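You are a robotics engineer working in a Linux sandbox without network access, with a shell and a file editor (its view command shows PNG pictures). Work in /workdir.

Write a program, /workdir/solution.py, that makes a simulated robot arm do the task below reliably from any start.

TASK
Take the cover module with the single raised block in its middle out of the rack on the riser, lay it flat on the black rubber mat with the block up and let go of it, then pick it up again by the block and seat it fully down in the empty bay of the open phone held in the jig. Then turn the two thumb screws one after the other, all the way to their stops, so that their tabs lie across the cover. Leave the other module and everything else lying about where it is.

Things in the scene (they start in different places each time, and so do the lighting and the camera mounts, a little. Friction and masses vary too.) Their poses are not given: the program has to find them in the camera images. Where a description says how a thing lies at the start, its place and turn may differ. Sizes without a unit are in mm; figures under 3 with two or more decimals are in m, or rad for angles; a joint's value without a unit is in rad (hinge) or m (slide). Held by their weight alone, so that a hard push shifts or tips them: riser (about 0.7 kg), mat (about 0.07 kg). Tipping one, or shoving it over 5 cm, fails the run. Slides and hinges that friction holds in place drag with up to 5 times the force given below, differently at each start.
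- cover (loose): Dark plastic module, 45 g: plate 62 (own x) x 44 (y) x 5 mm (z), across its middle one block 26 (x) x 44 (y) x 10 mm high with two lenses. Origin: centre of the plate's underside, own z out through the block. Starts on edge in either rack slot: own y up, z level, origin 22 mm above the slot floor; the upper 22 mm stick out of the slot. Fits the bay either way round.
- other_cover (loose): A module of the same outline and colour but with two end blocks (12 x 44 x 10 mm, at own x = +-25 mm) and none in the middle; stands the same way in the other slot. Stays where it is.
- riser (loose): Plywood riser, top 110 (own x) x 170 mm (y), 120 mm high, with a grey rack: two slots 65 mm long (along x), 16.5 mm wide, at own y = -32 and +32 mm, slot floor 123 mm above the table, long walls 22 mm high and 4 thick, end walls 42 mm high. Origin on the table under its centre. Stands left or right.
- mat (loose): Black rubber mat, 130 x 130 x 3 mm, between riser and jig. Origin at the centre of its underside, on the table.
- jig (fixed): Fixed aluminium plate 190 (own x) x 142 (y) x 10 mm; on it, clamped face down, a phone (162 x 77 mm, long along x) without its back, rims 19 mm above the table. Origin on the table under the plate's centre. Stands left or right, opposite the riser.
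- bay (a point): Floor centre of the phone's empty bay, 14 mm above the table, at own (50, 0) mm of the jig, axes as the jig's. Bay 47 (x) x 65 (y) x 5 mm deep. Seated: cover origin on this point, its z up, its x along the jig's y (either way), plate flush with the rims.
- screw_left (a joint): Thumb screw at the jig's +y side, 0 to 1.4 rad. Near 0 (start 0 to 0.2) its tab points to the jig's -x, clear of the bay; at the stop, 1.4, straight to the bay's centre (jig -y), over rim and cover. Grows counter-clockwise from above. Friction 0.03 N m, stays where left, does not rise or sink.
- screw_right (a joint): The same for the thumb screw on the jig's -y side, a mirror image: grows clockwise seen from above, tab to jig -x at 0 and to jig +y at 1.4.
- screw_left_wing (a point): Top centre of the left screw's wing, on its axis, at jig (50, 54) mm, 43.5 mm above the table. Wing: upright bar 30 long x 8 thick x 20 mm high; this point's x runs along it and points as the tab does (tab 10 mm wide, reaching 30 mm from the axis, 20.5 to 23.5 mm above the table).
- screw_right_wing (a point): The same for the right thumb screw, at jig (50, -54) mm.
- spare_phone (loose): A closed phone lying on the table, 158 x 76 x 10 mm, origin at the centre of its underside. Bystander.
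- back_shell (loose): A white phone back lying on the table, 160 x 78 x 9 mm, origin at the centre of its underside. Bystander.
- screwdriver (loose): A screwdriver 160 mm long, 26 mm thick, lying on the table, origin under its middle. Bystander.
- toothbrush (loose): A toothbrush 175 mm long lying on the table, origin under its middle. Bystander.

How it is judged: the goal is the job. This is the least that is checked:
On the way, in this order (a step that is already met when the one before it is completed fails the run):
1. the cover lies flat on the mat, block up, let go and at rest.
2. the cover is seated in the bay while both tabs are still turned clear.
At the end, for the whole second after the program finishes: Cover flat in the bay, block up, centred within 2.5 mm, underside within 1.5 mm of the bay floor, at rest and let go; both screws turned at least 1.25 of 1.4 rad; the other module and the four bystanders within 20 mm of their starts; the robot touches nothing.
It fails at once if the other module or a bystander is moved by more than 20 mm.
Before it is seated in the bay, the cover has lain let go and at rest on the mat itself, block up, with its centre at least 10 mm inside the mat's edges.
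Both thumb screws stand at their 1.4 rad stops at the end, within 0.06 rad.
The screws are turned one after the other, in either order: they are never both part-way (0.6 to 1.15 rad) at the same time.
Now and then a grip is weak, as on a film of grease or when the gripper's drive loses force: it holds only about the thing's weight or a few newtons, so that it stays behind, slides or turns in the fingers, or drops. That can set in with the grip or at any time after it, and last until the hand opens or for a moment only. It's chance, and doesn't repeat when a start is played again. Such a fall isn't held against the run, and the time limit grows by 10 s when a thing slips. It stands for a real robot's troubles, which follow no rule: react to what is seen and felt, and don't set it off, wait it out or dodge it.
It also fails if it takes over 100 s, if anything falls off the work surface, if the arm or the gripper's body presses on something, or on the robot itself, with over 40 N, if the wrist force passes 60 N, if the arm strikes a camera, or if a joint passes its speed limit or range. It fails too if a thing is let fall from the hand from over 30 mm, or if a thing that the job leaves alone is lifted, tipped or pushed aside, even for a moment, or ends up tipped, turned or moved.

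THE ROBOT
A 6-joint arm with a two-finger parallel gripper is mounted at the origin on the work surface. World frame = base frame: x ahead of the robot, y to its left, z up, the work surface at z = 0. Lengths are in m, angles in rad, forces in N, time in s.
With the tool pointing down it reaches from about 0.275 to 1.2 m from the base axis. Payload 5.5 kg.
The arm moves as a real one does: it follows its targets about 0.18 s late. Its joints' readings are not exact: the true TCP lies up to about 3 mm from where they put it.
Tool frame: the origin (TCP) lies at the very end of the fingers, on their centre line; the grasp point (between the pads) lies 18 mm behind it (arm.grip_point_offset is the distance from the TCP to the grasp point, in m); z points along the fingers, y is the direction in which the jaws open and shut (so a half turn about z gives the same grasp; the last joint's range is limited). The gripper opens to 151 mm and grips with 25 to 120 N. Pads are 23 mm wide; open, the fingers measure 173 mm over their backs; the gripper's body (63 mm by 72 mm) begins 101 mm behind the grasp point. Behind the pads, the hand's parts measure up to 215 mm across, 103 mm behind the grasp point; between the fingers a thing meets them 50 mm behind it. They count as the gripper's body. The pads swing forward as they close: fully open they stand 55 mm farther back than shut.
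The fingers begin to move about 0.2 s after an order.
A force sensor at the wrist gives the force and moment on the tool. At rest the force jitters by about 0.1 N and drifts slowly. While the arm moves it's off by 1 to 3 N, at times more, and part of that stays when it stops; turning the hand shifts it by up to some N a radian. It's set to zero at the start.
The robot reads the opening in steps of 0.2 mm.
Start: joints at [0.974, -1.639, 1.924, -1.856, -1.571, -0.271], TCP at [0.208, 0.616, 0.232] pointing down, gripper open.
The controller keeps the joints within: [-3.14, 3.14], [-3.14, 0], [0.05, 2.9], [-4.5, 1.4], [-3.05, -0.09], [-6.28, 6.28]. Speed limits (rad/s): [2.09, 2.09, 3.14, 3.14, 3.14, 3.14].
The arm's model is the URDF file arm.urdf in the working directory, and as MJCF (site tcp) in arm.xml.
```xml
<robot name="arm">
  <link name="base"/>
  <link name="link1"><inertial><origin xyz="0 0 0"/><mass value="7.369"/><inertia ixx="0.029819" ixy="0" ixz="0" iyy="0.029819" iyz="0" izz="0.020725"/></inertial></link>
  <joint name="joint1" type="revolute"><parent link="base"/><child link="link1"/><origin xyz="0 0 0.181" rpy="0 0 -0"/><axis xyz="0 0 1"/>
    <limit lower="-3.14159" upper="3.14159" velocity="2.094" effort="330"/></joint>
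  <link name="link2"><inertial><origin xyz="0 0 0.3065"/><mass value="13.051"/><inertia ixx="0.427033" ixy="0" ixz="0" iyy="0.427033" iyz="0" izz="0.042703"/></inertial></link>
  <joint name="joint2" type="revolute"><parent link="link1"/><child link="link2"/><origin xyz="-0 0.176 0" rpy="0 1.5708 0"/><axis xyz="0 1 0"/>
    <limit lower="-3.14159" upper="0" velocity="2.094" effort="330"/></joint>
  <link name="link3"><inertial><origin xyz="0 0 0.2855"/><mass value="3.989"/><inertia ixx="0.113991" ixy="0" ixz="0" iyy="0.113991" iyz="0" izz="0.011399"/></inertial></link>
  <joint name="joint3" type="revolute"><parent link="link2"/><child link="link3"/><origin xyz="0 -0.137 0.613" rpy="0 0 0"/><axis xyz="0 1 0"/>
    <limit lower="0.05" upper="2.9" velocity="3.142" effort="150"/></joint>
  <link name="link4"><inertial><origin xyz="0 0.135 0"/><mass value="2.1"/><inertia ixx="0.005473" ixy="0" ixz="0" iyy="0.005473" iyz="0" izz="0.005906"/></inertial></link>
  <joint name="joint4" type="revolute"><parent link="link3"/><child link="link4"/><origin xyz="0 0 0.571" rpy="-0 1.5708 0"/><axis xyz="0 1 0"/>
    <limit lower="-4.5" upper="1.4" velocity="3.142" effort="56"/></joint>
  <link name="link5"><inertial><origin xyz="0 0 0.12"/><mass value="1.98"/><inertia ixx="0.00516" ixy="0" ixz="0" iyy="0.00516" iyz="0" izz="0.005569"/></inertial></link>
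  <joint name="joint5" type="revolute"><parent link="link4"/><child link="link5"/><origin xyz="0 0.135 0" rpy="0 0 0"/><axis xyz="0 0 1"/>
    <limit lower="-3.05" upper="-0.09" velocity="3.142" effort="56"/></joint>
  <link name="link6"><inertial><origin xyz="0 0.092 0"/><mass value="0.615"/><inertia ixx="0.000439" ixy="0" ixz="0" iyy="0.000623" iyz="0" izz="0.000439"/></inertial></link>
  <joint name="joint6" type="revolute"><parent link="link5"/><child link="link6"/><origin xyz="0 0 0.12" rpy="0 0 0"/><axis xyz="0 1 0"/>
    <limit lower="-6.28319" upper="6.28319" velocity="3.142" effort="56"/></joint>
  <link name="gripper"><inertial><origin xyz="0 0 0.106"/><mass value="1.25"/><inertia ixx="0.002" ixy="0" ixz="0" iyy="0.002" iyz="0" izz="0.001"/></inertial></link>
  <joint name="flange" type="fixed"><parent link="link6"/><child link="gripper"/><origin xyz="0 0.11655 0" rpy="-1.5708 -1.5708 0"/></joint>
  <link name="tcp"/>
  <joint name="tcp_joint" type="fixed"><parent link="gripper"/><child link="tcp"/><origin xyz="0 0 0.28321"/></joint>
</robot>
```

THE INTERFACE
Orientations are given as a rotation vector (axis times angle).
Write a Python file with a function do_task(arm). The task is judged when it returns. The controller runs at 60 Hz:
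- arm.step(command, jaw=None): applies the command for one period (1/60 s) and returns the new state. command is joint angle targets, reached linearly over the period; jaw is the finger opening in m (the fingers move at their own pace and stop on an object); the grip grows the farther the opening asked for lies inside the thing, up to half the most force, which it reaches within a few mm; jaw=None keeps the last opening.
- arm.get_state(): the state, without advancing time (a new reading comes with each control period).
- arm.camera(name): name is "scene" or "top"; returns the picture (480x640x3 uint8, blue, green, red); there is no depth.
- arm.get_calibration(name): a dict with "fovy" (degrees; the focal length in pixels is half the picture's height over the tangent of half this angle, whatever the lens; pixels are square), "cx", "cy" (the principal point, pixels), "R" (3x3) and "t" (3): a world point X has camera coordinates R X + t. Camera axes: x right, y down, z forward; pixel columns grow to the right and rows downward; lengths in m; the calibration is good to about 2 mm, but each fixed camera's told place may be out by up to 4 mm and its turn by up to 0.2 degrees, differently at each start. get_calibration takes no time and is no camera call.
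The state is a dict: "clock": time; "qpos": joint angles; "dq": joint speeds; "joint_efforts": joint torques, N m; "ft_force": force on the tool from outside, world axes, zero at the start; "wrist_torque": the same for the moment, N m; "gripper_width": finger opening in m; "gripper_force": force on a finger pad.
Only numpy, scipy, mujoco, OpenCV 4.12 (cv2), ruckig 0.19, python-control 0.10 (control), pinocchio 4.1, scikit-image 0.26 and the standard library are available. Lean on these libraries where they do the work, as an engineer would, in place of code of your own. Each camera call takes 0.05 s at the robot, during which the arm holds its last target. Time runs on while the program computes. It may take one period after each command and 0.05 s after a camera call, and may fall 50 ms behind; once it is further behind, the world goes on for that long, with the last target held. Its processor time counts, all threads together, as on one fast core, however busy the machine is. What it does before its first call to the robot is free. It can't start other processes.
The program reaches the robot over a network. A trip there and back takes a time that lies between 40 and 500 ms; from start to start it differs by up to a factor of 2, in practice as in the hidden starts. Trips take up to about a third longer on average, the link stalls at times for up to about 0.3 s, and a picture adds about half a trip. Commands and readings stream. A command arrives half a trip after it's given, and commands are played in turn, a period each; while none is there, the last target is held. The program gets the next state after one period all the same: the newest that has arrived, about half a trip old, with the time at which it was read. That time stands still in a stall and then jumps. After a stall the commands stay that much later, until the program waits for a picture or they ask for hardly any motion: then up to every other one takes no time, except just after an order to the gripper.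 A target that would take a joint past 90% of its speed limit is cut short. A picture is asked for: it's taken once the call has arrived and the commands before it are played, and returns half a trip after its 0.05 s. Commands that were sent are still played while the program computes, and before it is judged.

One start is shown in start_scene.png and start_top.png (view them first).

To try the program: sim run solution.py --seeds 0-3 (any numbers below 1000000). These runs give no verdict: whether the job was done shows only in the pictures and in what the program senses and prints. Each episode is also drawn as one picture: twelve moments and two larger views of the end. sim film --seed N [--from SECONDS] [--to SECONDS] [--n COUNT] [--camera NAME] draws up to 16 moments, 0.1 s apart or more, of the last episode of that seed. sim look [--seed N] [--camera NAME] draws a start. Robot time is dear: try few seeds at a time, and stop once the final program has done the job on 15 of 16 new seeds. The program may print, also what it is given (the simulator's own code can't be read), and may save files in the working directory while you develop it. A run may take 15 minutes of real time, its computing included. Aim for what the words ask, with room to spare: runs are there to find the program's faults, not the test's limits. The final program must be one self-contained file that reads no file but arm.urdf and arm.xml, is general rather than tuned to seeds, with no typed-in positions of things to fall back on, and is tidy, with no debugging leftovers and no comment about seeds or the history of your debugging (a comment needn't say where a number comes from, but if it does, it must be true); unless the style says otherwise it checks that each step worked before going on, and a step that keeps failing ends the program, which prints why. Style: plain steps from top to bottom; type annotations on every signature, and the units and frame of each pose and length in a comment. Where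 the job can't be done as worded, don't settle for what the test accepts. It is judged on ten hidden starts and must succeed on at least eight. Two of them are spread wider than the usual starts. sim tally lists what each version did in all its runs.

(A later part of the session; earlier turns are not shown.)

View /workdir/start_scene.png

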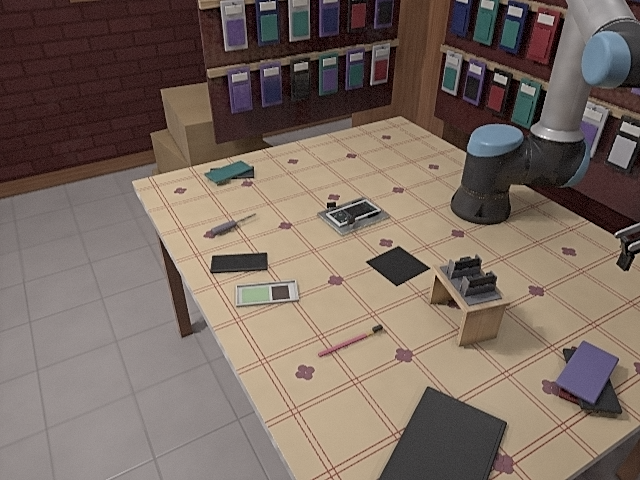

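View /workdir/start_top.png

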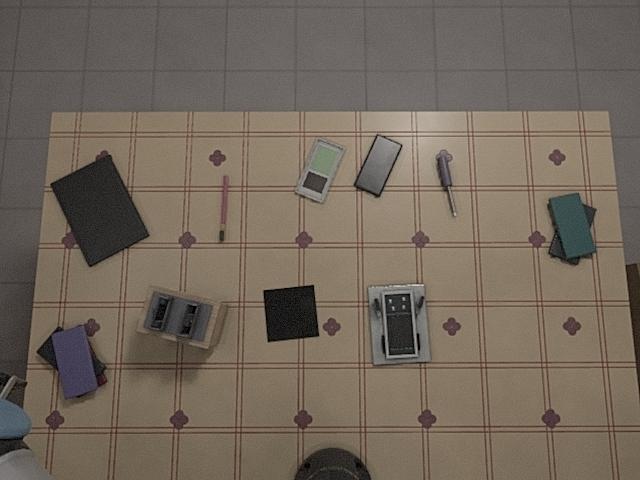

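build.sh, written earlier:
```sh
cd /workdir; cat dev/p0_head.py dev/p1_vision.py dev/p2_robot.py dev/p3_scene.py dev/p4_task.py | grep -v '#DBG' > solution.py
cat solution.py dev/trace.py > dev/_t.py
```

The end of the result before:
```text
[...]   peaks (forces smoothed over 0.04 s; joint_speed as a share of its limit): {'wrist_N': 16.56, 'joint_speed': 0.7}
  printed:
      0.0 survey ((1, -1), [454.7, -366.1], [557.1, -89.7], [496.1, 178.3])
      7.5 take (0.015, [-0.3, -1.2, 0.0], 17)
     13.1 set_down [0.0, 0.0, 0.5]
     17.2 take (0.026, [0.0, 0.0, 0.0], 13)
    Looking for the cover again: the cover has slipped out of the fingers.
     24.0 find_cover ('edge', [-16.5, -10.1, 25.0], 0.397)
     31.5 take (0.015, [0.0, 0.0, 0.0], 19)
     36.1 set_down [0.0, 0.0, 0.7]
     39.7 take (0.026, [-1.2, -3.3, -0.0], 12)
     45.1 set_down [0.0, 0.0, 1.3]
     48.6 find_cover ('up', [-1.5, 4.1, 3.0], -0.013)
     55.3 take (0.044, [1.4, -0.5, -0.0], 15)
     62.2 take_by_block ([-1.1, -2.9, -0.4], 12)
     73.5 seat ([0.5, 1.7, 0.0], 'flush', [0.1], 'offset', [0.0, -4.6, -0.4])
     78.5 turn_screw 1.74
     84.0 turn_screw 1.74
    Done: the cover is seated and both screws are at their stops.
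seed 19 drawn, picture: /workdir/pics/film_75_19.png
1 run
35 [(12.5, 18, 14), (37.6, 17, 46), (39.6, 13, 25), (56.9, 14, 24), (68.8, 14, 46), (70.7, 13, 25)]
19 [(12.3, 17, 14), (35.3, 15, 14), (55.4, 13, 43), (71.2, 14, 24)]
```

```bash
cd /workdir && sh dev/build.sh; awk 'length>120' solution.py; wc -l solution.py; cat solution.py | head -480
```

```bash
cd /workdir && sed -n '481,1000p' solution.py; sim tally
```

```text
962 solution.py
"""Move a cover module from its rack over the mat into a phone's bay and lock it with two thumb screws.

Units are m, rad, s and N unless a comment says mm. A pose is a 4x4 matrix that maps a thing's own
frame into the world frame (the robot's base frame), unless a comment names another frame. A hold is the
TCP's pose in the frame of the cover that it holds. A seen pose is a pose as the top camera gives it;
Scene.reach adds the few mm by which touch has shown that to be off.

The steps are at the end of the file, in do_task.
"""
from __future__ import annotations

from dataclasses import dataclass, replace
from typing import Any, Callable

import cv2
import mujoco
import numpy as np
import ruckig
from numpy.linalg import inv
from scipy.spatial.transform import Rotation

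cv2.setNumThreads(1)

Array = np.ndarray
X, Y, Z = np.eye(3)


class StepFailed(Exception):
    """A step did not work; the message says why."""


class Mishap(StepFailed):
    """The cover slipped or is not where it was expected: worth another look and another try."""


def shift(x: float = 0.0, y: float = 0.0, z: float = 0.0) -> Array:
    """Pose that only moves, by x, y, z in m."""
    pose = np.eye(4)
    pose[:3, 3] = x, y, z
    return pose


def turn(axis: Array, angle: float) -> Array:
    """Pose that only turns, by an angle in rad about a unit axis through the origin."""
    pose = np.eye(4)
    pose[:3, :3] = cv2.Rodrigues(np.asarray(axis, float) * angle)[0]
    return pose


def above(pose: Array, height: float) -> Array:
    """The pose raised by a height in m."""
    return shift(z=height) @ pose


def yaw_of(pose: Array) -> float:
    """Heading of the pose's own x axis about the world's z, rad."""
    return float(np.arctan2(pose[1, 0], pose[0, 0]))


def on_table(x: float, y: float, yaw: float) -> Array:
    """Upright pose on the work surface at world x, y (m) with a heading (rad)."""
    return shift(x, y) @ turn(Z, yaw)


def difference(goal: Array, pose: Array) -> Array:
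    """Move (m) and rotation vector (rad) from a pose to a goal, in world axes."""
    return np.r_[goal[:3, 3] - pose[:3, 3], Rotation.from_matrix(goal[:3, :3] @ pose[:3, :3].T).as_rotvec()]


# ---------------------------------------------------------------- shapes of the things

@dataclass(frozen=True)
class Box:
    """One block of a thing's shape; blocks with the same paint look alike."""
    paint: str
    x: tuple[float, float]  # extents in mm, in the thing's own frame
    y: tuple[float, float]
    z: tuple[float, float]

    def corners(self) -> Array:
        """The eight corners in m, in the thing's own frame."""
        return np.array([(x, y, z) for x in self.x for y in self.y for z in self.z]) / 1000


MAT_SHAPE = [Box("rubber", (-65, 65), (-65, 65), (0, 3))]
JIG_SHAPE = [
    Box("plate", (-95, 95), (-71, 71), (0, 10)),
    Box("board", (26.5, 73.5), (-32.5, 32.5), (10, 14)),
    Box("divider", (20.5, 26.5), (-32.5, 32.5), (10, 19)),
    Box("battery", (-75, 20.5), (-32.5, 32.5), (10, 18)),
    Box("rim", (73.5, 81), (-32.5, 32.5), (10, 19)),
    Box("rim", (-81, -75), (-32.5, 32.5), (10, 19)),
    Box("rim", (-81, 81), (32.5, 38.5), (10, 19)),
    Box("rim", (-81, 81), (-38.5, -32.5), (10, 19)),
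    Box("clamp", (-65, -25), (38.5, 45), (10, 18)),
    Box("clamp", (-65, -25), (-45, -38.5), (10, 18)),
    Box("wing", (36, 64), (49, 59), (23.5, 43.5)),
    Box("wing", (36, 64), (-59, -49), (23.5, 43.5)),
]
COVER_SHAPE = [
    Box("plastic", (-31, 31), (-22, 22), (0, 5)),
    Box("plastic", (-13, 13), (-22, 22), (5, 15)),
    Box("contact", (17, 27), (-12, 12), (5, 5.1)),
    Box("contact", (-27, -17), (-12, 12), (5, 5.1)),
    Box("lens", (-4.5, 4.5), (5.5, 14.5), (15, 15.1)),
    Box("lens", (-4.5, 4.5), (-14.5, -5.5), (15, 15.1)),
]


def riser_shape(slot: int, facing: int, with_cover: bool = True) -> list[Box]:
    """Riser whose slot at own y = 32 mm * slot is the cover's, with all blocks pointing along own y * facing."""
    boxes = [Box("wood", (-55, 55), (-85, 85), (110, 120)), Box("base", (-42, 42), (-70, 70), (120, 123))]
    for side in (1, -1):
        mid = 32 * side
        plate, block = (tuple(sorted(mid + facing * v for v in span)) for span in ((-7.5, -2.5), (-2.5, 7.5)))
        boxes += [Box("right wall", (-32.5, 32.5), (mid - 12.25, mid - 8.25), (123, 145))]
        boxes += [Box("left wall", (-32.5, 32.5), (mid + 8.25, mid + 12.25), (123, 145))]
        boxes += [Box("end wall", (x, x + 4), (mid - 12.25, mid + 12.25), (123, 165)) for x in (-36.5, 32.5)]
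        boxes += [Box("dark of the slot", (-32.5, 32.5), (mid - 8.25, mid + 8.25), (123, 140))]
        if with_cover or side != slot:
            blocks = [(-13, 13)] if side == slot else [(-31, -19), (19, 31)]
            boxes += [Box("module", (-31, 31), plate, (123, 167))]
            boxes += [Box("module", x, block, (123, 167)) for x in blocks]
    return boxes


# ---------------------------------------------------------------- seeing

Window = tuple[Array, Array]  # a patch of a picture: its pixels (rows x columns x 2), and a mask of those that count


@dataclass
class View:
    """One camera's picture with its calibration."""
    picture: Array   # 480 x 640 x 2: log brightness, and warmth (log of red over blue)
    matrix: Array    # 3 x 3 camera matrix, pixels
    rotation: Array  # world to camera
    origin: Array    # the camera's place in the world, m
    backdrop: Array  # like picture: what lies behind the thing looked for; zeros if that is not known

    def project(self, points: Array) -> Array:
        """Pixel column and row of world points (m)."""
        image = (points - self.origin) @ (self.matrix @ self.rotation).T
        return image[..., :2] / image[..., 2:]

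    def rays(self, pixels: Array) -> Array:
        """World directions of the lines of sight through pixels (column, row)."""
        inverse = np.linalg.inv(self.matrix @ self.rotation)
        return pixels @ inverse[:, :2].T + inverse[:, 2]

    def plan(self, height: float) -> Array:
        """The picture redrawn on the plan grid, for the level plane at a world height (m)."""
        pixels = self.project(np.dstack([PLAN_X, PLAN_Y, np.full_like(PLAN_X, height)])).astype(np.float32)
        smooth = cv2.GaussianBlur(self.picture, (0, 0), 0.7)
        return cv2.remap(smooth, pixels, None, cv2.INTER_LINEAR, borderMode=cv2.BORDER_REPLICATE)


PLAN_STEP = 0.004  # m; the plan grid spans the part of the table that is searched, in world x and y
PLAN_X, PLAN_Y = np.meshgrid(np.arange(0.16, 0.92, PLAN_STEP), np.arange(-0.62, 0.62, PLAN_STEP), indexing="ij")


def make_view(frames: list[Array], calibration: dict[str, Any]) -> View:
    """Average the frames of one camera into a View."""
    blue, green, red = cv2.split(np.mean(frames, axis=0, dtype=np.float32) + 20)
    picture = np.dstack([np.log((blue + 2 * green + red) / 4), np.log(red / blue)])
    focal = 240 / np.tan(np.radians(calibration["fovy"]) / 2)
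    matrix = np.array([[focal, 0, calibration["cx"]], [0, focal, calibration["cy"]], [0, 0, 1]])
    rotation = np.asarray(calibration["R"])
    return View(picture, matrix, rotation, -rotation.T @ np.asarray(calibration["t"]), np.zeros_like(picture))


def search_plan(name: str, layers: list[tuple[Array, list[tuple[float, ...]]]], size: float, span: float,
                allowed: Array) -> Array:
    """Rough pose on the table of the thing whose flat patterns match the plan pictures best.

    A layer is a plan picture and its pattern: rectangles (x0, x1, y0, y1, value) in mm of the thing's own
    frame. The pattern is a square `size` m wide and is tried at headings within +-span/2 rad, on the plan
    cells that are allowed.
    """
    half = round(size / 2 / PLAN_STEP)
    u, v = np.mgrid[-half:half + 1, -half:half + 1] * PLAN_STEP * 1000
    best_score, best_pose = -1.0, np.eye(4)
    for yaw in np.arange(-span / 2, span / 2, 0.1):
        x, y = np.cos(yaw) * u + np.sin(yaw) * v, np.cos(yaw) * v - np.sin(yaw) * u
        score = 0.0
        for plan, rectangles in layers:
            pattern = np.zeros(u.shape, np.float32)
            for x0, x1, y0, y1, value in rectangles:
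                pattern[(x > x0) & (x < x1) & (y > y0) & (y < y1)] = value
            pattern = cv2.GaussianBlur(pattern, (0, 0), 0.6)
            score = score + cv2.matchTemplate(plan, pattern, cv2.TM_CCOEFF_NORMED) / len(layers)
        score = score * allowed[half:-half, half:-half]
        row, column = np.unravel_index(np.argmax(score), score.shape)
        if score[row, column] > best_score:
            best_score = float(score[row, column])
            best_pose = on_table(PLAN_X[row + half, 0], PLAN_Y[0, column + half], yaw)
    if best_score < 0.5:
        raise StepFailed(f"the {name} is not to be seen")
    return best_pose


def window_round(view: View, pose: Array, shape: list[Box], margin: int = 3) -> Window:
    """The window round a thing's outline, with a margin in pixels."""
    outline = view.project(np.vstack([box.corners() for box in shape]) @ pose[:3, :3].T + pose[:3, 3])
    low = np.clip(outline.min(0) - margin - 3, 0, (630, 470)).astype(int)
    high = np.clip(outline.max(0) + margin + 4, low + 8, (640, 480)).astype(int)
    pixels = np.dstack(np.meshgrid(np.arange(low[0], high[0]), np.arange(low[1], high[1])))
    mask = np.zeros(pixels.shape[:2], np.uint8)
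    cv2.fillConvexPoly(mask, cv2.convexHull(np.round(outline - low).astype(np.int32)), 1)
    return pixels, cv2.dilate(mask, np.ones((2 * margin + 1,) * 2, np.uint8)) > 0


def render(view: View, pose: Array, shape: list[Box], pixels: Array) -> tuple[Array, Array]:
    """Ray-cast a shape: for each pixel, the share of each kind of face (background first) and the world point (m)."""
    rows, columns = pixels.shape[:2]
    fine = np.dstack(np.meshgrid(np.arange(3 * columns), np.arange(3 * rows))) / 3 - 1 / 3 + pixels[0, 0]
    rays = view.rays(fine)
    eye = (view.origin - pose[:3, 3]) @ pose[:3, :3]
    per_ray = (1 / (rays @ pose[:3, :3] + 1e-12)).astype(np.float32).transpose(2, 0, 1).copy()
    depth = np.full(fine.shape[:2], np.inf, np.float32)
    face = np.zeros(fine.shape[:2], int)
    inner = pose[:3, :3] @ shape[0].corners().mean(0) + pose[:3, 3]
    paints = sorted({box.paint for box in shape})
    for box in shape:
        corners = box.corners()
        spots = (view.project(corners @ pose[:3, :3].T + pose[:3, 3]) - pixels[0, 0]) * 3
        (c0, r0), (c1, r1) = np.maximum(spots.min(0), 0).astype(int), np.maximum(spots.max(0) + 3, 0).astype(int)
        part = np.s_[r0:r1, c0:c1]
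        a, b = ((corners[i] - eye).astype(np.float32)[:, None, None] * per_ray[:, r0:r1, c0:c1] for i in (0, -1))
        enters = np.minimum(a, b)
        near = enters.max(0)
        hit = (near < np.maximum(a, b).min(0)) & (near < depth[part])
        depth[part][hit] = near[hit]
        face[part][hit] = 1 + 3 * paints.index(box.paint) + enters[:, hit].argmax(0)
    shares = np.zeros((rows * columns, 1 + 3 * len(paints)), np.float32)
    owner = np.arange(3 * rows)[:, None] // 3 * columns + np.arange(3 * columns) // 3
    shares.flat = np.bincount((owner * shares.shape[1] + face).ravel(), minlength=shares.size) / 9
    depth = np.where(np.isfinite(depth), depth, (inner - view.origin) @ view.rotation[2])[1::3, 1::3]
    return shares.reshape(rows, columns, -1), view.origin + depth[..., None] * rays[1::3, 1::3]


def detail(image: Array) -> Array:
    """Keep the edges of an image: drop pixel noise and broad shadows."""
    return cv2.GaussianBlur(image, (0, 0), 0.7) - cv2.GaussianBlur(image, (0, 0), 2.5)


def fit(views: list[View], windows: list[Window], pose: Array, shape: list[Box], rounds: int) -> tuple[Array, float]:
    """Slide and turn a shape on the table until its renderings match the pictures; returns pose and misfit.

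    Gauss-Newton with Cauchy weights. The faces' shades are free (linear least squares), so the fit
    does not depend on the lighting.
    """
    weights = [np.ones((mask.sum(), 1)) for _, mask in windows]
    for _ in range(rounds):
        jacobians, errors = [], []
        for view, (pixels, mask), weight in zip(views, windows, weights):
            shares, points = render(view, pose, shape, pixels)
            shares = cv2.GaussianBlur(shares, (0, 0), 0.4)
            picture, backdrop = (image[pixels[..., 1], pixels[..., 0]] for image in (view.picture, view.backdrop))
            seen, basis = detail(picture - shares[..., :1] * backdrop)[mask], detail(shares)
            inside = basis[mask] * weight
            shading = np.linalg.solve(inside.T @ inside + 0.05 * np.eye(basis.shape[2]), inside.T)
            drawn = basis @ (shading @ (seen * weight))
            error = seen - drawn[mask]
            slopes = zip(np.gradient(drawn, axis=(0, 1)), np.gradient(shares[..., :1], axis=(0, 1)))
            down, right = ((shading_slope + detail(edge * backdrop))[mask] for shading_slope, edge in slopes)
            points = points[mask]
            flows = [(view.project(points + 1e-4 * move) - view.project(points)) / 1e-4
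                     for move in (X, Y, np.cross(Z, points - pose[:3, 3]))]
            changes = [-(right * flow[:, :1] + down * flow[:, 1:]) * weight for flow in flows]
            jacobians.append(np.stack([(change - inside @ (shading @ change)).ravel() for change in changes], 1))
            errors.append((error * weight).ravel())
            weight[:] = (1 + (error ** 2).sum(1, keepdims=True) / 0.1 ** 2) ** -0.5
        dx, dy, dyaw = np.linalg.lstsq(np.vstack(jacobians), np.concatenate(errors), rcond=None)[0]
        pose = shift(*pose[:3, 3]) @ on_table(dx, dy, dyaw) @ shift(*-pose[:3, 3]) @ pose
    return pose, float(-2 * np.log(np.vstack(weights)).sum())


def refine(view: View, pose: Array, shape: list[Box]) -> Array:
    """A thing's pose as one camera sees it, from a guess that is good to about 10 mm."""
    for margin, rounds in ((5, 4), (3, 3)):
        pose, _ = fit([view], [window_round(view, pose, shape, margin)], pose, shape, rounds)
    return pose


# ---------------------------------------------------------------- moving and feeling

PERIOD = 1 / 60  # s
JOINT_SPEEDS = np.array([2.09, 2.09, 3.14, 3.14, 3.14, 3.14])  # rad/s
FINGER_LINK = 0.080  # m, radius of the arc on which the pads swing
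FINGER_FLEX = 7e-5   # m by which the opening reads low for each N on a pad
SQUEEZE = 0.0022     # m by which a grip is ordered too narrow, for about 25 N
TOOL_LENGTH = 0.283  # m from the force sensor to the TCP


def pad_setback(opening: float) -> float:
    """How far the fingertips stand behind the TCP at an opening, both in m."""
    return FINGER_LINK - float(np.sqrt(FINGER_LINK ** 2 - opening ** 2 / 4))


class Robot:
    """The arm and its hand, commanded by TCP poses."""

    def __init__(self, arm: Any) -> None:
        self.arm = arm
        self.model = mujoco.MjModel.from_xml_path("arm.xml")
        self.data = mujoco.MjData(self.model)
        self.state = arm.get_state()
        self.joints = np.array(self.state["qpos"])  # last commanded joint angles
        self.target = self.forward(self.joints)     # last commanded TCP pose
        self.jaw = self.state["gripper_width"]      # last commanded opening, m
        self.home = self.target                     # TCP pose from which the arm hides nothing from the cameras

    def forward(self, joints: Array) -> Array:
        """TCP pose at the given joint angles."""
        self.data.qpos[:] = joints
        mujoco.mj_kinematics(self.model, self.data)
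        pose = shift(*self.data.site("tcp").xpos)
        pose[:3, :3] = self.data.site("tcp").xmat.reshape(3, 3)
        return pose

    def inverse(self, pose: Array, joints: Array) -> Array:
        """Joint angles for a TCP pose, found from nearby joint angles."""
        jacobian, (low, high) = np.zeros((6, 6)), self.model.jnt_range.T
        for _ in range(30):
            error = difference(pose, self.forward(joints))
            if np.abs(error).max() < 1e-6 and np.all((low < joints) & (joints < high)):
                return joints
            mujoco.mj_comPos(self.model, self.data)
            mujoco.mj_jacSite(self.model, self.data, jacobian[:3], jacobian[3:], self.model.site("tcp").id)
            joints = joints + np.linalg.solve(jacobian, error)
        raise StepFailed(f"the arm cannot reach {pose[:3, 3].round(3)}")

    def tcp(self) -> Array:
        """The newest measured TCP pose."""
        return self.forward(self.state["qpos"])

    def tick(self, pose: Array | None = None) -> None:
        """Command a TCP pose, or hold the last one, for one period."""
        if pose is not None:
            self.joints, self.target = self.inverse(pose, self.joints), pose
        self.state = self.arm.step(self.joints, jaw=self.jaw)

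    def wait(self, done: Callable[[], bool], limit: float) -> bool:
        """Hold still until a condition is met or `limit` s have passed; says whether it was met."""
        for _ in range(round(limit / PERIOD)):
            if done():
                return True
            self.tick()
        return done()

    def settle(self) -> None:
        """Wait for the arm to catch up with its target, to 0.3 mm and 3 mrad."""
        self.wait(lambda: np.abs(difference(self.target, self.tcp()) / ([3e-4] * 3 + [3e-3] * 3)).max() < 1, 1.3)

    def force(self) -> Array:
        """The force on the fingertips (N, world axes), good for comparing readings at one tilt of the hand.

        The part across the tool is taken from the moment, which is the quieter reading.
        """
        along = self.target[:3, 2]
        return along * (self.state["ft_force"] @ along) + np.cross(self.state["wrist_torque"], along) / TOOL_LENGTH

    def resting_force(self) -> Array:
        """The same force once the arm has come to rest, averaged over a few readings."""
        self.settle()
        readings = []
        for _ in range(5):
            self.tick()
            readings.append(self.force())
        return np.mean(readings, axis=0)

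    def follow(self, path: Callable[[float], Array]) -> None:
        """Run along TCP poses path(0) to path(1) as briskly as the joints and a held thing allow."""
        poses = [path(s) for s in np.linspace(0, 1, 13)]
        joints = [self.joints]
        for pose in poses[1:]:
            joints.append(self.inverse(pose, joints[-1]))
        length = np.linalg.norm(np.diff([pose[:3, 3] for pose in poses], axis=0), axis=1).sum() + 1e-4
        sweep = (12 * np.abs(np.diff(joints, axis=0)) / JOINT_SPEEDS).max() + 1e-4  # s at the speed limits
        wanted, profile = ruckig.InputParameter(1), ruckig.Trajectory(1)
        wanted.current_position, wanted.target_position = [0.0], [1.0]
        wanted.max_velocity = [min(0.7 / length, 0.7 / sweep)]      # 0.7 m/s, or 70 % of a joint's limit
        wanted.max_acceleration = [min(2.0 / length, 2.6 / sweep)]  # 2 m/s^2, or 2.6 times that limit per s
        wanted.max_jerk = [10 * wanted.max_acceleration[0]]
        ruckig.Ruckig(1).calculate(wanted, profile)
        for time in np.arange(PERIOD, profile.duration + PERIOD, PERIOD):
            self.tick(path(profile.at_time(min(time, profile.duration))[0][0]))

    def move(self, *goals: Array) -> None:
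        """Go to each TCP pose in turn, in straight lines."""
        for goal in goals:
            start, step = self.target, difference(goal, self.target)
            place, attitude = start[:3, 3], shift(*-start[:3, 3]) @ start
            self.follow(lambda s: shift(*(place + s * step[:3])) @ turn(step[3:], s) @ attitude)

    def feel(self, direction: Array, distance: float, lead: float, limit: float = 2.2) -> Array | None:
        """Creep along a world direction until it takes `limit` N; the TCP pose there, or None after `distance` m.

        The arm is stiff and the link slow, so the target is never more than `lead` m ahead of the last
        measured pose. That bounds the force, also when the link stalls.
        """
        rest, start, travel = self.resting_force(), self.target, 0.0
        origin = self.tcp()[:3, 3]
        for _ in range(round((2 + 0.6 * distance / lead) / PERIOD)):
            gone = (self.tcp()[:3, 3] - origin) @ direction
            if (rest - self.force()) @ direction > limit:
                self.tick(shift(*(direction * (gone - 0.0007))) @ start)  # ease off
                return shift(*(direction * gone)) @ start
            if gone > distance:
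                break
            travel = max(travel, min(travel + lead / 0.28 * PERIOD, gone + lead, distance + 0.0005))
            self.tick(shift(*(direction * travel)) @ start)
        return None

    def open_to(self, opening: float) -> None:
        """Bring the fingers to an opening (m)."""
        self.jaw = opening
        if not self.wait(lambda: abs(self.state["gripper_width"] - opening) < 0.002, 2.5):
            raise StepFailed(f"the fingers do not reach an opening of {opening * 1000:.0f} mm")

    def centre_on(self, width: float, speed: float) -> Array:
        """Close at `speed` m/s until one pad meets a thing `width` m wide, then centre the hand on it.

        Returns the sideways move that this took (m, world axes).
        """
        rest, pose = self.resting_force(), self.target
        across = pose[:3, 1]
        for _ in range(round(((self.jaw - width) / speed + 0.8) / PERIOD)):
            push, spare = (self.force() - rest) @ across, self.state["gripper_width"] - width
            if spare < 0.001:
                break
            if self.state["gripper_force"] > 0.02 and abs(push) > 0.08:
                move = np.sign(push) * spare / 2 * across
                self.move(shift(*move) @ pose)
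                return move
            self.jaw = max(self.jaw - speed * PERIOD, width)
            self.tick()
        return np.zeros(3)

    def grip(self, width: float) -> None:
        """Close the fingers on a thing `width` m wide and check that it is between them."""
        while self.jaw > width - SQUEEZE:
            self.jaw = max(self.jaw - 0.04 * PERIOD, width - SQUEEZE)
            self.tick()
        self.tick(self.target @ shift(z=pad_setback(width - SQUEEZE) - pad_setback(width)))  # yield to the pads' swing
        self.wait(lambda: self.state["gripper_force"] > 12 and self.state["gripper_width"] < width, 0.8)
        gap = self.state["gripper_width"] + FINGER_FLEX * self.state["gripper_force"]
        if not self.holds() or abs(gap - width) > 0.002:
            raise Mishap(f"the pads do not meet the cover {width * 1000:.0f} mm apart")

    def holds(self) -> bool:
        """Whether the pads press on something; a brief loss of contact does not count."""
        return self.wait(lambda: self.state["gripper_force"] > 0.02, 0.3)

    def check_hold(self) -> None:
        """Fail unless the gripped cover is still between the fingers."""
        if not self.holds():
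            raise Mishap("the cover has slipped out of the fingers")

    def nearer(self, pose: Array) -> Array:
        """Of a TCP pose and its half-turned twin, the one a shorter turn away, with a bias to unwind the wrist."""
        return min((pose, pose @ turn(Z, np.pi)),
                   key=lambda twin: abs(difference(twin, self.target)[3:] @ twin[:3, 2] + 0.2 * self.joints[5]))

    def look(self, frames: int = 2) -> list[View]:
        """The top and the scene camera's views, each averaged over some frames."""
        return [make_view([self.arm.camera(name) for _ in range(frames)], self.arm.get_calibration(name))
                for name in ("top", "scene")]


# ---------------------------------------------------------------- finding the things

# The cover's three stable stances, as poses over the point of support under its middle.
BLOCK_UP = np.eye(4)
BLOCK_DOWN = shift(z=0.015) @ turn(Y, np.pi)
ON_EDGE = shift(y=0.0075, z=0.022) @ turn(X, np.pi / 2)  # the block points along -y
MAT_TOP = 0.003  # m above the table
TRAVEL_HEIGHT = 0.215  # m, TCP height at which the hand, and a cover in it, clear the rack
```

```text

@dataclass
class Scene:
    """The things' poses as the top camera sees them."""
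    views: list[View]  # the top and the scene camera's first pictures
    riser: Array
    mat: Array
    jig: Array
    layout: tuple[int, int]  # the cover's slot and the way its block points, as in riser_shape
    offset: Array  # m, world axes: from where the camera sees a thing to where the arm finds it by touch
    offset_known: bool = False  # whether touch has given the offset in all three directions

    def racked_cover(self) -> Array:
        """The cover's pose while it stands in its slot."""
        slot, facing = self.layout
        return self.riser @ shift(0, 0.032 * slot, 0.123) @ turn(Z, 0 if facing < 0 else np.pi) @ ON_EDGE

    def reach(self, pose: Array) -> Array:
        """Where the arm finds a thing that is seen at a pose."""
        return shift(*self.offset) @ pose


def find_mat(top: View) -> Array:
    """The mat's seen pose: a dark square."""
    layers = [(top.plan(MAT_TOP)[..., 0], [(-65, 65, -65, 65, -1)])]
    return refine(top, search_plan("mat", layers, 0.19, np.pi / 2, np.ones(PLAN_X.shape, bool)), MAT_SHAPE)


def find_jig(top: View, allowed: Array) -> Array:
    """The jig's seen pose, on the allowed plan cells: a dark field in a light rim, on a grey plate."""
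    shade, warmth = cv2.split(top.plan(0.018))
    layers = [(shade, [(-81, 81, -38.5, 38.5, 0.3), (-75, 73.5, -32.5, 32.5, -1)]), (warmth, [(-95, 95, -71, 71, -1)])]
    jig = refine(top, search_plan("jig", layers, 0.22, np.pi, allowed), JIG_SHAPE)
    window = window_round(top, jig, JIG_SHAPE)
    either_way_round = [fit([top], [window], jig @ turn(Z, half), JIG_SHAPE, 3) for half in (0, np.pi)]
    return min(either_way_round, key=lambda result: result[1])[0]


def find_riser(views: list[View], allowed: Array) -> tuple[list[Array], tuple[int, int]]:
    """The riser's pose as each camera sees it, on the allowed plan cells, and the layout of the modules in its rack."""
    layers = [(view.plan(0.123)[..., 1], [(-42, 42, -70, 70, -1)]) for view in views]  # the rack's grey base
    guess = search_plan("riser", layers, 0.18, np.pi, allowed)
    layouts = [(slot, facing) for slot in (1, -1) for facing in (1, -1)]
    fits = []
    for view in views:
        pose = refine(view, guess, riser_shape(1, -1))
        window = window_round(view, pose, riser_shape(1, -1)[2:], 2)
        fits.append([fit([view], [window], pose, riser_shape(*layout), 3) for layout in layouts])
    best = int(np.argmin(np.sum([[misfit for _, misfit in row] for row in fits], axis=0)))
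    return [refine(view, row[best][0], riser_shape(*layouts[best])) for view, row in zip(views, fits)], layouts[best]


def survey(robot: Robot) -> Scene:
    """Find the mat, then the jig to its left or right, then the riser on its other side."""
    top, side = views = robot.look()
    mat = find_mat(top)
    ahead, left = PLAN_X - mat[0, 3], PLAN_Y - mat[1, 3]  # m from the mat, world axes
    jig = find_jig(top, np.abs(left) > np.abs(ahead))
    (riser, riser_from_side), layout = find_riser(views, np.sign(mat[1, 3] - jig[1, 3]) * left > np.abs(ahead))

    # Bring the scene camera into line with the top one.
    disagreements = [riser - riser_from_side, mat - refine(side, mat, MAT_SHAPE), jig - refine(side, jig, JIG_SHAPE)]
    side.origin = side.origin + np.median(disagreements, axis=0)[:3, 3]
    return Scene(views, riser, mat, jig, layout, np.zeros(3))


def support_height(scene: Scene, points: Array) -> float:
    """Height (m) of the highest surface of table, mat or jig under any of some world points (m)."""
    height = 0.0
    for pose, shape in ((scene.mat, MAT_SHAPE), (scene.jig, JIG_SHAPE)):
        x, y, _ = 1000 * ((points - pose[:3, 3]) @ pose[:3, :3]).T
        for box in shape:
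            if box.paint != "wing" and np.any((box.x[0] < x) & (x < box.x[1]) & (box.y[0] < y) & (y < box.y[1])):
                height = max(height, box.z[1] / 1000)
    return height


def changed_spot(scene: Scene, top: View) -> Array:
    """World point (m) where the top picture shows most that is new and not table-coloured, away from the rack."""
    now, before = (cv2.GaussianBlur(image, (0, 0), 0.8) for image in (top.picture, top.backdrop))
    near = np.ones((3, 3), np.uint8)  # edges that have moved by a pixel do not count
    change = np.maximum(np.maximum(now - cv2.dilate(before, near), cv2.erode(before, near) - now).max(2) - 0.02, 0)
    pixels = top.project(np.dstack([PLAN_X, PLAN_Y, np.full_like(PLAN_X, 0.015)])).astype(np.float32)
    warmth = top.plan(0.015)[..., 1]
    window, mask = window_round(top, scene.riser, riser_shape(*scene.layout)[1:])
    change[window[mask][:, 1], window[mask][:, 0]] = 0
    change = np.minimum(cv2.remap(change, pixels, None, cv2.INTER_LINEAR), 0.25)
    change *= np.where(warmth < 0.75 * np.median(warmth), 1, 0.1)
    change = cv2.GaussianBlur(change, (0, 0), 0.02 / PLAN_STEP)
    if change.max() < 0.011:
        raise StepFailed("the cover is neither in its slot nor to be seen on the table")
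    row, column = np.unravel_index(np.argmax(change), change.shape)
    return np.array([PLAN_X[row, column], PLAN_Y[row, column], 0.015])


def locate_cover(scene: Scene, views: list[View]) -> tuple[Array, Array]:
    """The cover's stance, and its pose as the cameras see it, from fresh views."""
    views = [replace(first, picture=view.picture) for first, view in zip(scene.views, views)]
    windows = [window_round(view, scene.riser, riser_shape(*scene.layout)[2:], 2) for view in views]
    full, empty = ([fit([view], [window], scene.riser, riser_shape(*scene.layout, with_cover), 4)
                    for view, window in zip(views, windows)] for with_cover in (True, False))
    if sum(misfit for _, misfit in full) < sum(misfit for _, misfit in empty):  # still in its slot
        scene.riser = full[0][0]
        return ON_EDGE, scene.racked_cover()

    # Elsewhere: try every stance and heading where the picture has changed, and keep the best fit.
    views = [replace(view, backdrop=first.picture + np.median(view.picture - first.picture, axis=(0, 1)))
             for first, view in zip(scene.views, views)]
    spot = changed_spot(scene, views[0])
    base = shift(*spot[:2], support_height(scene, spot[None]))
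    windows = [window_round(view, base, [Box("reach", (-40, 40), (-40, 40), (0, 44))], 1) for view in views]
    yaws = np.arange(12) * np.pi / 6
    trials = [(stance, base @ turn(Z, yaw) @ stance, 0.0) for stance in (BLOCK_UP, BLOCK_DOWN) for yaw in yaws[:6]]
    trials += [(ON_EDGE, base @ turn(Z, yaw) @ shift(y=y) @ ON_EDGE, 0.0) for yaw in yaws for y in (-0.006, 0.006)]
    for keep, rounds in ((len(trials), 2), (12, 3), (4, 5)):
        trials = [(stance, *fit(views, windows, pose, COVER_SHAPE, rounds)) for stance, pose, _ in trials[:keep]]
        trials.sort(key=lambda trial: trial[2])
    stance, pose, _ = trials[0]
    pose, _ = fit(views[:1], windows[:1], pose, COVER_SHAPE, 4)  # like all other poses, as the top camera sees it
    footprint = 1.15 * COVER_SHAPE[0].corners() @ pose[:3, :3].T + pose[:3, 3]  # generous: it may lean on a rim
    return stance, above(pose, support_height(scene, np.vstack([footprint, spot])) - base[2, 3])


def find_cover(robot: Robot, scene: Scene) -> tuple[Array, Array]:
    """Take the arm out of the cameras' way and look for the cover; returns its stance and its pose as seen."""
    home = robot.nearer(robot.home)
    upright = home.copy()
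    upright[:3, 3] = *robot.target[:2, 3], TRAVEL_HEIGHT
    robot.move(upright, home)
    robot.settle()
    return locate_cover(scene, robot.look())


# ---------------------------------------------------------------- handling the cover

@dataclass(frozen=True)
class Grasp:
    """A way to hold the cover, given in the cover's own frame."""
    tip: tuple[float, float, float]  # mm, the middle between the closed fingertips
    along: Array    # unit direction of the fingers
    across: Array   # unit direction of the jaws
    width: float    # m, the cover's size between the pads
    opening: float  # m, for coming and going
    overlap: float  # m that the cover can sag, when it is set down, before it leaves the pads

    def pose(self) -> Array:
        """The TCP pose in the cover's frame."""
        pose = shift(*(np.array(self.tip) / 1000 + self.along * pad_setback(self.width)))
        pose[:3, :3] = np.c_[np.cross(self.across, self.along), self.across, self.along]
        return pose


# For a cover on edge:
BY_TOP_EDGE = Grasp((0, 7, 7.5), -Y, Z, 0.015, 0.042, 0.015)
BY_ENDS = Grasp((0, 7, 2.5), -Y, X, 0.062, 0.080, 0.015)
BY_BLOCK_LEANING = Grasp((0, -5, 15), -(Y + Z) / np.sqrt(2), X, 0.026, 0.052, 0.008)
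# For a cover lying block up:
BY_BLOCK = Grasp((0, 0, 6.5), -Z, X, 0.026, 0.046, 0.008)
BY_SIDES = Grasp((0, 0, 6), -Z, Y, 0.044, 0.068, 0.008)
# For a cover lying block down:
BY_SIDES_INVERTED = Grasp((0, 0, 10), Z, Y, 0.044, 0.064, 0.010)
BY_ENDS_INVERTED = Grasp((0, 0, 10), Z, X, 0.062, 0.080, 0.010)
BY_ENDS_LEANING = Grasp((0, -4, 2.5), (Z - Y) / np.sqrt(2), X, 0.062, 0.082, 0.015)


def at_height(pose: Array, height: float) -> Array:
    """The pose moved straight up or down to a world height in m."""
    return above(pose, height - pose[2, 3])


def mat_spot(scene: Scene) -> Array:
    """Pose of the middle of the mat's top, as the arm finds it.

    Its -y points away from the robot and past the riser: the way in which the hand has room to lean.
    """
    dx, dy = (scene.riser - scene.mat)[:2, 3]
    heading = np.arctan2(dy, dx) % np.pi
    return scene.reach(above(on_table(*scene.mat[:2, 3], heading), MAT_TOP))


def shorter_turn(robot: Robot, cover: Array, hold: Array) -> Array:
    """A flat cover is the same either way round: the hold, or its twin, that is the shorter turn to a cover pose."""
    return min((hold, turn(Z, np.pi) @ hold),
               key=lambda twin: np.linalg.norm(difference(cover @ twin, robot.target)[3:]))


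def approach(robot: Robot, cover: Array, grasp: Grasp, clearance: float = 0.0) -> Array:
    """Bring the open fingers round the cover, `clearance` m short of the grasp; returns the hold."""
    goal = robot.nearer(cover @ grasp.pose())
    robot.jaw = grasp.opening
    before = goal @ shift(z=-0.05)
    if np.linalg.norm((before - robot.target)[:2, 3]) > 0.08:
        robot.move(at_height(before, TRAVEL_HEIGHT))
    robot.move(before)
    robot.open_to(grasp.opening)
    robot.move(goal @ shift(z=-clearance))
    return inv(cover) @ goal


def take(robot: Robot, cover: Array, grasp: Grasp, speed: float) -> tuple[Array, Array]:
    """Grip the cover, closing at `speed` m/s; returns the hold, and how far off the cover was (m, world axes)."""
    hold = approach(robot, cover, grasp)
    error = robot.centre_on(grasp.width, speed)
    robot.grip(grasp.width)
    return hold, error


def plate_gap(opening: float) -> float:
    """Height (m) of the fingertips over the plate, with the TCP at the BY_BLOCK grasp and an opening in m."""
    return (BY_BLOCK.tip[2] - 5) / 1000 + pad_setback(opening) - pad_setback(BY_BLOCK.width)


def take_by_block(robot: Robot, cover: Array) -> tuple[Array, Array]:
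    """Like take, for a cover lying block up. The fingertips feel for its plate, so the error includes the height."""
    gap = plate_gap(BY_BLOCK.opening)
    hold = approach(robot, cover, BY_BLOCK, 0.0027 - gap)
    touch = robot.feel(-Z, 0.016, 0.0006)
    if touch is None:
        raise Mishap("the fingertips do not find the cover's plate")
    robot.move(above(touch, gap))
    robot.centre_on(BY_BLOCK.width, 0.025)
    error = (robot.target - cover @ hold)[:3, 3]
    robot.grip(BY_BLOCK.width)
    return hold, error


def set_down(robot: Robot, goal: Array, grasp: Grasp) -> None:
    """Lower the held cover until it rests, near the TCP pose `goal`; let go and withdraw."""
    robot.check_hold()
    robot.move(above(goal, grasp.overlap + 0.005))  # here the fingers still clear a cover that has fallen out
    robot.settle()
    robot.check_hold()
    free = robot.force()
    robot.move(above(goal, grasp.overlap - 0.005))  # from here it can no longer fall out
    robot.jaw = grasp.width - 0.0008  # a light grip lets a cover that has sagged slide back when it lands early
    robot.move(above(goal, 0.0025))
    robot.settle()
    if (robot.force() - free)[2] < 5:
        robot.feel(-Z, 0.006, 0.0011)
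    robot.check_hold()
    robot.open_to(grasp.opening)
    robot.move(robot.target @ shift(z=-0.05))


def carry_to_mat(robot: Robot, scene: Scene, hold: Array, grasp: Grasp, stance: Array) -> Array:
    """Lift the gripped cover and put it on the mat, at the pose `stance` in the mat spot's frame; returns its pose."""
    cover = mat_spot(scene) @ stance
    if abs(stance[2, 2]) > 0.5:  # lying flat
        hold = shorter_turn(robot, cover, hold)
    start, goal = robot.target, cover @ hold
    way = np.linspace(start[:2, 3], goal[:2, 3], 20)[:-6]  # world x, y in m, short of the mat
    past_riser = np.linalg.norm(way - scene.riser[:2, 3], axis=1).min() < 0.15
    height = max(start[2, 3] + 0.045, TRAVEL_HEIGHT * past_riser)
    robot.move(at_height(start, height))
    robot.check_hold()
    robot.move(at_height(goal, height))
    set_down(robot, goal, grasp)
    return cover


def roll_over(robot: Robot, scene: Scene, cover: Array, grasp: Grasp, stance: Array) -> Array:
    """Roll the cover a quarter turn into a new stance, by a half spin of the leaning hand; returns its new pose."""
    hold, _ = take(robot, cover, grasp, 0.035)
    robot.move(above(robot.target, 0.035))
    robot.check_hold()
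    start, spin = robot.target, -np.copysign(np.pi, robot.joints[5])
    robot.follow(lambda s: start @ turn(Z, spin * s))
    cover = mat_spot(scene) @ turn(Z, np.pi) @ stance
    set_down(robot, cover @ hold, grasp)
    return cover


def gap_to_riser(scene: Scene, seen: Array) -> Array:
    """Level vector (m, world axes) from the nearest point of the riser's top to a cover at a seen pose."""
    place = (inv(scene.riser) @ seen)[:2, 3]
    return scene.riser[:3, :2] @ (place - np.clip(place, (-0.055, -0.085), (0.055, 0.085)))


def fetch_from_beside_riser(robot: Robot, scene: Scene, stance: Array, seen: Array) -> None:
    """Move a cover that has fallen next to the riser onto the mat as it lies, the hand leaning away from the riser."""
    gap = gap_to_riser(scene, seen)
    if np.linalg.norm(gap) < 0.012:
        raise StepFailed("the cover has fallen under the riser, where the hand cannot get at it")
    away = gap / np.linalg.norm(gap)
    upright = ((BY_BLOCK, BY_SIDES) if stance is BLOCK_UP else (BY_TOP_EDGE, BY_ENDS) if stance is ON_EDGE
               else (BY_SIDES_INVERTED, BY_ENDS_INVERTED))
    grasp = min(upright, key=lambda option: abs(away @ seen[:3, :3] @ option.across))
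    sideways = np.cross(grasp.across, grasp.along)
    lean = np.copysign(0.3, away @ seen[:3, :3] @ sideways)  # rad
    grasp = replace(grasp, tip=tuple(grasp.tip - 4 * grasp.along),  # 4 mm higher, for the pads' low corner
                    along=np.cos(lean) * grasp.along - np.sin(lean) * sideways)
    hold, _ = take(robot, scene.reach(seen), grasp, 0.02)
    robot.move(above(robot.target, 0.008), shift(*(0.05 * away + 0.02 * Z)) @ robot.target)
    carry_to_mat(robot, scene, hold, grasp, turn(Z, yaw_of(seen) - yaw_of(mat_spot(scene) @ stance)) @ stance)


# ---------------------------------------------------------------- the steps of the job

SCREW_STOP = 1.4    # rad
STOP_MOMENT = 0.35  # N m, more than twice what a screw's friction can take


def lies_on_mat(scene: Scene, stance: Array, seen: Array) -> bool:
    """Whether a cover with this stance and seen pose lies block up, well inside the mat."""
    return stance is BLOCK_UP and np.abs((inv(scene.mat) @ seen)[:2, 3]).max() < 0.03


def lies_beside_riser(scene: Scene, seen: Array) -> bool:
    """Whether a cover at this seen pose is down on the table, too near the riser for an upright hand."""
    return seen[2, 3] < 0.1 and np.linalg.norm(gap_to_riser(scene, seen)) < 0.075


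def lay_on_mat(robot: Robot, scene: Scene, stance: Array, seen: Array) -> None:
    """Bring the cover, from wherever it is seen, to lie block up on the mat.

    The grip that gets it out of the rack would leave a finger under its plate if it were laid flat.
    So it is stood on the mat first, and then rolled over by its block.
    """
    cover = scene.reach(seen)
    if stance is BLOCK_UP:
        hold, _ = take_by_block(robot, cover)
        carry_to_mat(robot, scene, hold, BY_BLOCK, BLOCK_UP)
        return
    if stance is BLOCK_DOWN:
        hold, _ = take(robot, cover, BY_SIDES_INVERTED, 0.025)
        cover = carry_to_mat(robot, scene, hold, BY_SIDES_INVERTED, turn(Z, np.pi) @ BLOCK_DOWN)
        cover = roll_over(robot, scene, cover, BY_ENDS_LEANING, ON_EDGE)
    hold, error = take(robot, cover, BY_TOP_EDGE, 0.014)  # slowly, as the riser is easily pushed
    if stance is ON_EDGE:  # then the pose came straight from the camera
        scene.offset = scene.offset + error
    cover = carry_to_mat(robot, scene, hold, BY_TOP_EDGE, ON_EDGE)
    roll_over(robot, scene, cover, BY_BLOCK_LEANING, BLOCK_UP)


def pick_from_mat(robot: Robot, scene: Scene, seen: Array) -> Array:
    """Grip the cover on the mat by its block; returns the hold.

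    The first time, the fingers close on its sides beforehand. The touches then tell, in all three
    directions, how far the camera and the arm disagree.
    """
    if not scene.offset_known:
        _, error = take(robot, scene.reach(seen), BY_SIDES, 0.025)
        scene.offset = scene.offset + error
        robot.open_to(BY_SIDES.width + 0.01)
        robot.move(above(robot.target, 0.025))
    hold, error = take_by_block(robot, scene.reach(seen))
    scene.offset, scene.offset_known = scene.offset + error, True
    return hold


def seat(robot: Robot, scene: Scene, hold: Array) -> Array:
    """Put the held cover into the bay and let go; returns the pose of the bay's floor centre, as found by touch.

    The cover is tilted so that one corner dips into the bay, and that corner feels for two of the walls.
    """
    bay = scene.reach(scene.jig @ shift(0.050, 0, 0.014))
    hold = shorter_turn(robot, bay, turn(Z, np.pi / 2) @ hold)  # from here on the cover's axes are named as the bay's
    corner = np.array([-0.022, 0.031, 0.0])                     # m, the corner that dips, in those axes
    tilted = turn(Y, -0.12) @ turn(X, -0.13) @ shift(*-corner) @ hold  # TCP pose from that corner, in the bay's axes
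    start = bay @ shift(corner[0] + 0.0045, corner[1] - 0.0055, 0.007) @ tilted  # well inside, 2 mm above the rims
    robot.move(above(robot.target, 0.055))
    robot.check_hold()
    robot.move(above(start, 0.04))
    robot.check_hold()
    robot.move(start)
    free = robot.resting_force()
    robot.check_hold()
    if robot.feel(-Z, 0.0042, 0.0014) is not None:
        raise Mishap("the cover's corner does not dip into the bay")

    centre = np.zeros(3)  # m, the bay's true middle in its estimated frame
    for axis, lead in ((0, 0.002), (1, 0.0025)):  # the hand is softer sideways, so it may lead by more (m)
        way = np.sign(corner[axis])
        touch = robot.feel(way * bay[:3, axis], 0.014, lead, 0.8)
        robot.check_hold()
        if touch is None or (robot.force() - free)[2] > 4:
            raise Mishap("the cover's corner does not slide freely up to the bay's wall")
        centre[axis] = (inv(bay) @ touch @ inv(tilted))[axis, 3] - corner[axis] - way * 0.0014  # half the play
    bay = bay @ shift(*centre)

    seated = bay @ hold  # TCP pose with the cover on the bay's floor
    robot.move(above(seated, 0.0062))  # level, just above the rims
    touch = robot.feel(-Z, 0.009, 0.0015)
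    if touch is None or (touch - seated)[2, 3] > 0.0038:
        raise Mishap("the cover does not go down into the bay")
    robot.open_to(0.036)
    touch = robot.feel(-Z, 0.009, 0.001)  # the open fingertips press the plate home
    robot.move(above(seated, 0.035))
    if touch is None or abs((touch - seated)[2, 3] + plate_gap(0.036)) > 0.001:
        raise Mishap("the cover's plate is not flush with the rims")
    return bay


def seat_from_mat(robot: Robot, scene: Scene, seen: Array) -> Array:
    """Pick the cover up and seat it; returns the bay's pose. If that fails with the cover in hand, put it back."""
    hold = pick_from_mat(robot, scene, seen)
    try:
        return seat(robot, scene, hold)
    except Mishap:
        if robot.holds():
            carry_to_mat(robot, scene, hold, BY_BLOCK, BLOCK_UP)
        raise


def fit_cover(robot: Robot, scene: Scene) -> Array:
    """Lay the cover on the mat, see that it lies there, and seat it; returns the bay's pose.

    After a mishap the job goes on from wherever the cameras find the cover.
    """
    stance, seen = ON_EDGE, scene.racked_cover()
    for _ in range(6):
        try:
            if lies_on_mat(scene, stance, seen):
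                return seat_from_mat(robot, scene, seen)
            if lies_beside_riser(scene, seen):
                fetch_from_beside_riser(robot, scene, stance, seen)
            else:
                lay_on_mat(robot, scene, stance, seen)
        except Mishap as why:
            print(f"Looking for the cover again: {why}.")
            robot.open_to(robot.state["gripper_width"] + 0.012)
            robot.move(robot.target @ shift(z=-0.035))
        stance, seen = find_cover(robot, scene)
    raise StepFailed("the cover is still not seated after repeated tries")


def turn_screw(robot: Robot, bay: Array, side: int) -> None:
    """Turn the thumb screw on the jig's +y (side 1) or -y (side -1) to its stop.

    The fingers straddle the wing like a fork, with play, so a small error in the axis puts no load on the wrist.
    """
    axis = (bay @ shift(0, 0.054 * side, 0.014))[:3, 3]  # world, m: on the screw's axis, 4.5 mm above its tab
    heading = yaw_of(bay) + side * (0.1 - SCREW_STOP - np.pi / 2)  # world, rad: the wing at a screw angle of 0.1 rad
    hand = robot.nearer(turn(Z, heading) @ turn(X, np.pi))

    def fork(angle: float) -> Array:
        """TCP pose with the pads parallel to the wing at a screw angle in rad."""
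        return shift(*axis) @ turn(Z, side * (angle - 0.1)) @ hand

    robot.jaw = 0.022
    robot.move(above(fork(0.1), 0.028))
    robot.settle()
    robot.move(fork(0.1))
    angle = 0.1
    for _ in range(3):
        robot.open_to(0.015)
        rest_force, rest_moment = robot.resting_force(), robot.state["wrist_torque"][2]
        moment, reached = 0.0, angle
        for _ in range(round(5 / PERIOD)):
            reached = angle - side * difference(robot.target, robot.tcp())[5]
            moment = side * (rest_moment - robot.state["wrist_torque"][2])
            if moment > STOP_MOMENT or reached > SCREW_STOP + 0.5:
                break
            push = (robot.force() - rest_force) * (1, 1, 0)
            if np.linalg.norm(push) > 15:  # off the axis: give way instead of turning
                axis = axis + push / np.linalg.norm(push) * 0.003 * PERIOD
            else:
                speed = 1.3 if angle < SCREW_STOP + 0.1 else 0.35  # rad/s
                angle = min(angle + speed * PERIOD, max(angle, reached + 0.4 * speed))
            robot.tick(fork(angle))
        angle = reached - 0.25
        robot.jaw = 0.022
        robot.move(fork(angle))
        robot.open_to(0.022)
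        if moment > STOP_MOMENT and reached > SCREW_STOP + 0.1:  # with the play, the hand leads the wing by 0.3 rad
            robot.move(above(robot.target, 0.035))
            return
    raise StepFailed(f"the {'left' if side > 0 else 'right'} screw is not felt at its stop (hand at {reached:.2f} rad)")


def do_task(arm: Any) -> None:
    """Do the whole job, or print why it stops."""
    robot = Robot(arm)
    try:
        scene = survey(robot)
        bay = fit_cover(robot, scene)
        turn_screw(robot, bay, 1)
        turn_screw(robot, bay, -1)
        robot.settle()
        print("Done: the cover is seated and both screws are at their stops.")
    except StepFailed as why:
        print(f"Stopped: {why}.")
versions 1-10: 31 runs
version 11, dev/_run.py: 1 runs, on seeds 7; peak wrist force 18 N, highest fall 127 mm, largest shift of a thing to be left alone 0 mm
version 12, dev/_run.py: 1 runs, on seeds 9; peak wrist force 26 N, highest fall 42 mm, largest shift of a thing to be left alone 0 mm
version 13, dev/_run.py: 1 runs, on seeds 10; peak wrist force 23 N, highest fall 21 mm, largest shift of a thing to be left alone 0 mm
version 14, dev/_run.py: 1 runs, on seeds 13; peak wrist force 19 N, highest fall 126 mm, largest shift of a thing to be left alone 0 mm
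version 15, dev/_run.py: 1 runs, on seeds 12; peak wrist force 22 N, highest fall 2 mm, largest shift of a thing to be left alone 0 mm
version 16, dev/_run.py: 1 runs, on seeds 12; peak wrist force 21 N, highest fall 0 mm, largest shift of a thing to be left alone 0 mm
version 17, dev/_run.py: 4 runs, on seeds 14-17; peak wrist force 41 N, highest fall 0 mm, largest shift of a thing to be left alone 1 mm
version 18, dev/cap.py: 30 runs, on seeds 20-49; peak wrist force 0 N, highest fall 0 mm, largest shift of a thing to be left alone 0 mm
version 19, dev/_run.py: 1 runs, on seeds 24; peak wrist force 14 N, highest fall 0 mm, largest shift of a thing to be left alone 1 mm
version 20, dev/_run.py: 1 runs, on seeds 35; peak wrist force 22 N, highest fall 22 mm, largest shift of a thing to be left alone 1 mm
version 21, dev/_run.py: 1 runs, on seeds 35; peak wrist force 16 N, highest fall 23 mm, largest shift of a thing to be left alone 1 mm
version 22, dev/_run.py: 1 runs, on seeds 19; peak wrist force 17 N, highest fall 16 mm, largest shift of a thing to be left alone 0 mm
The program as it stands hasn't run.
```

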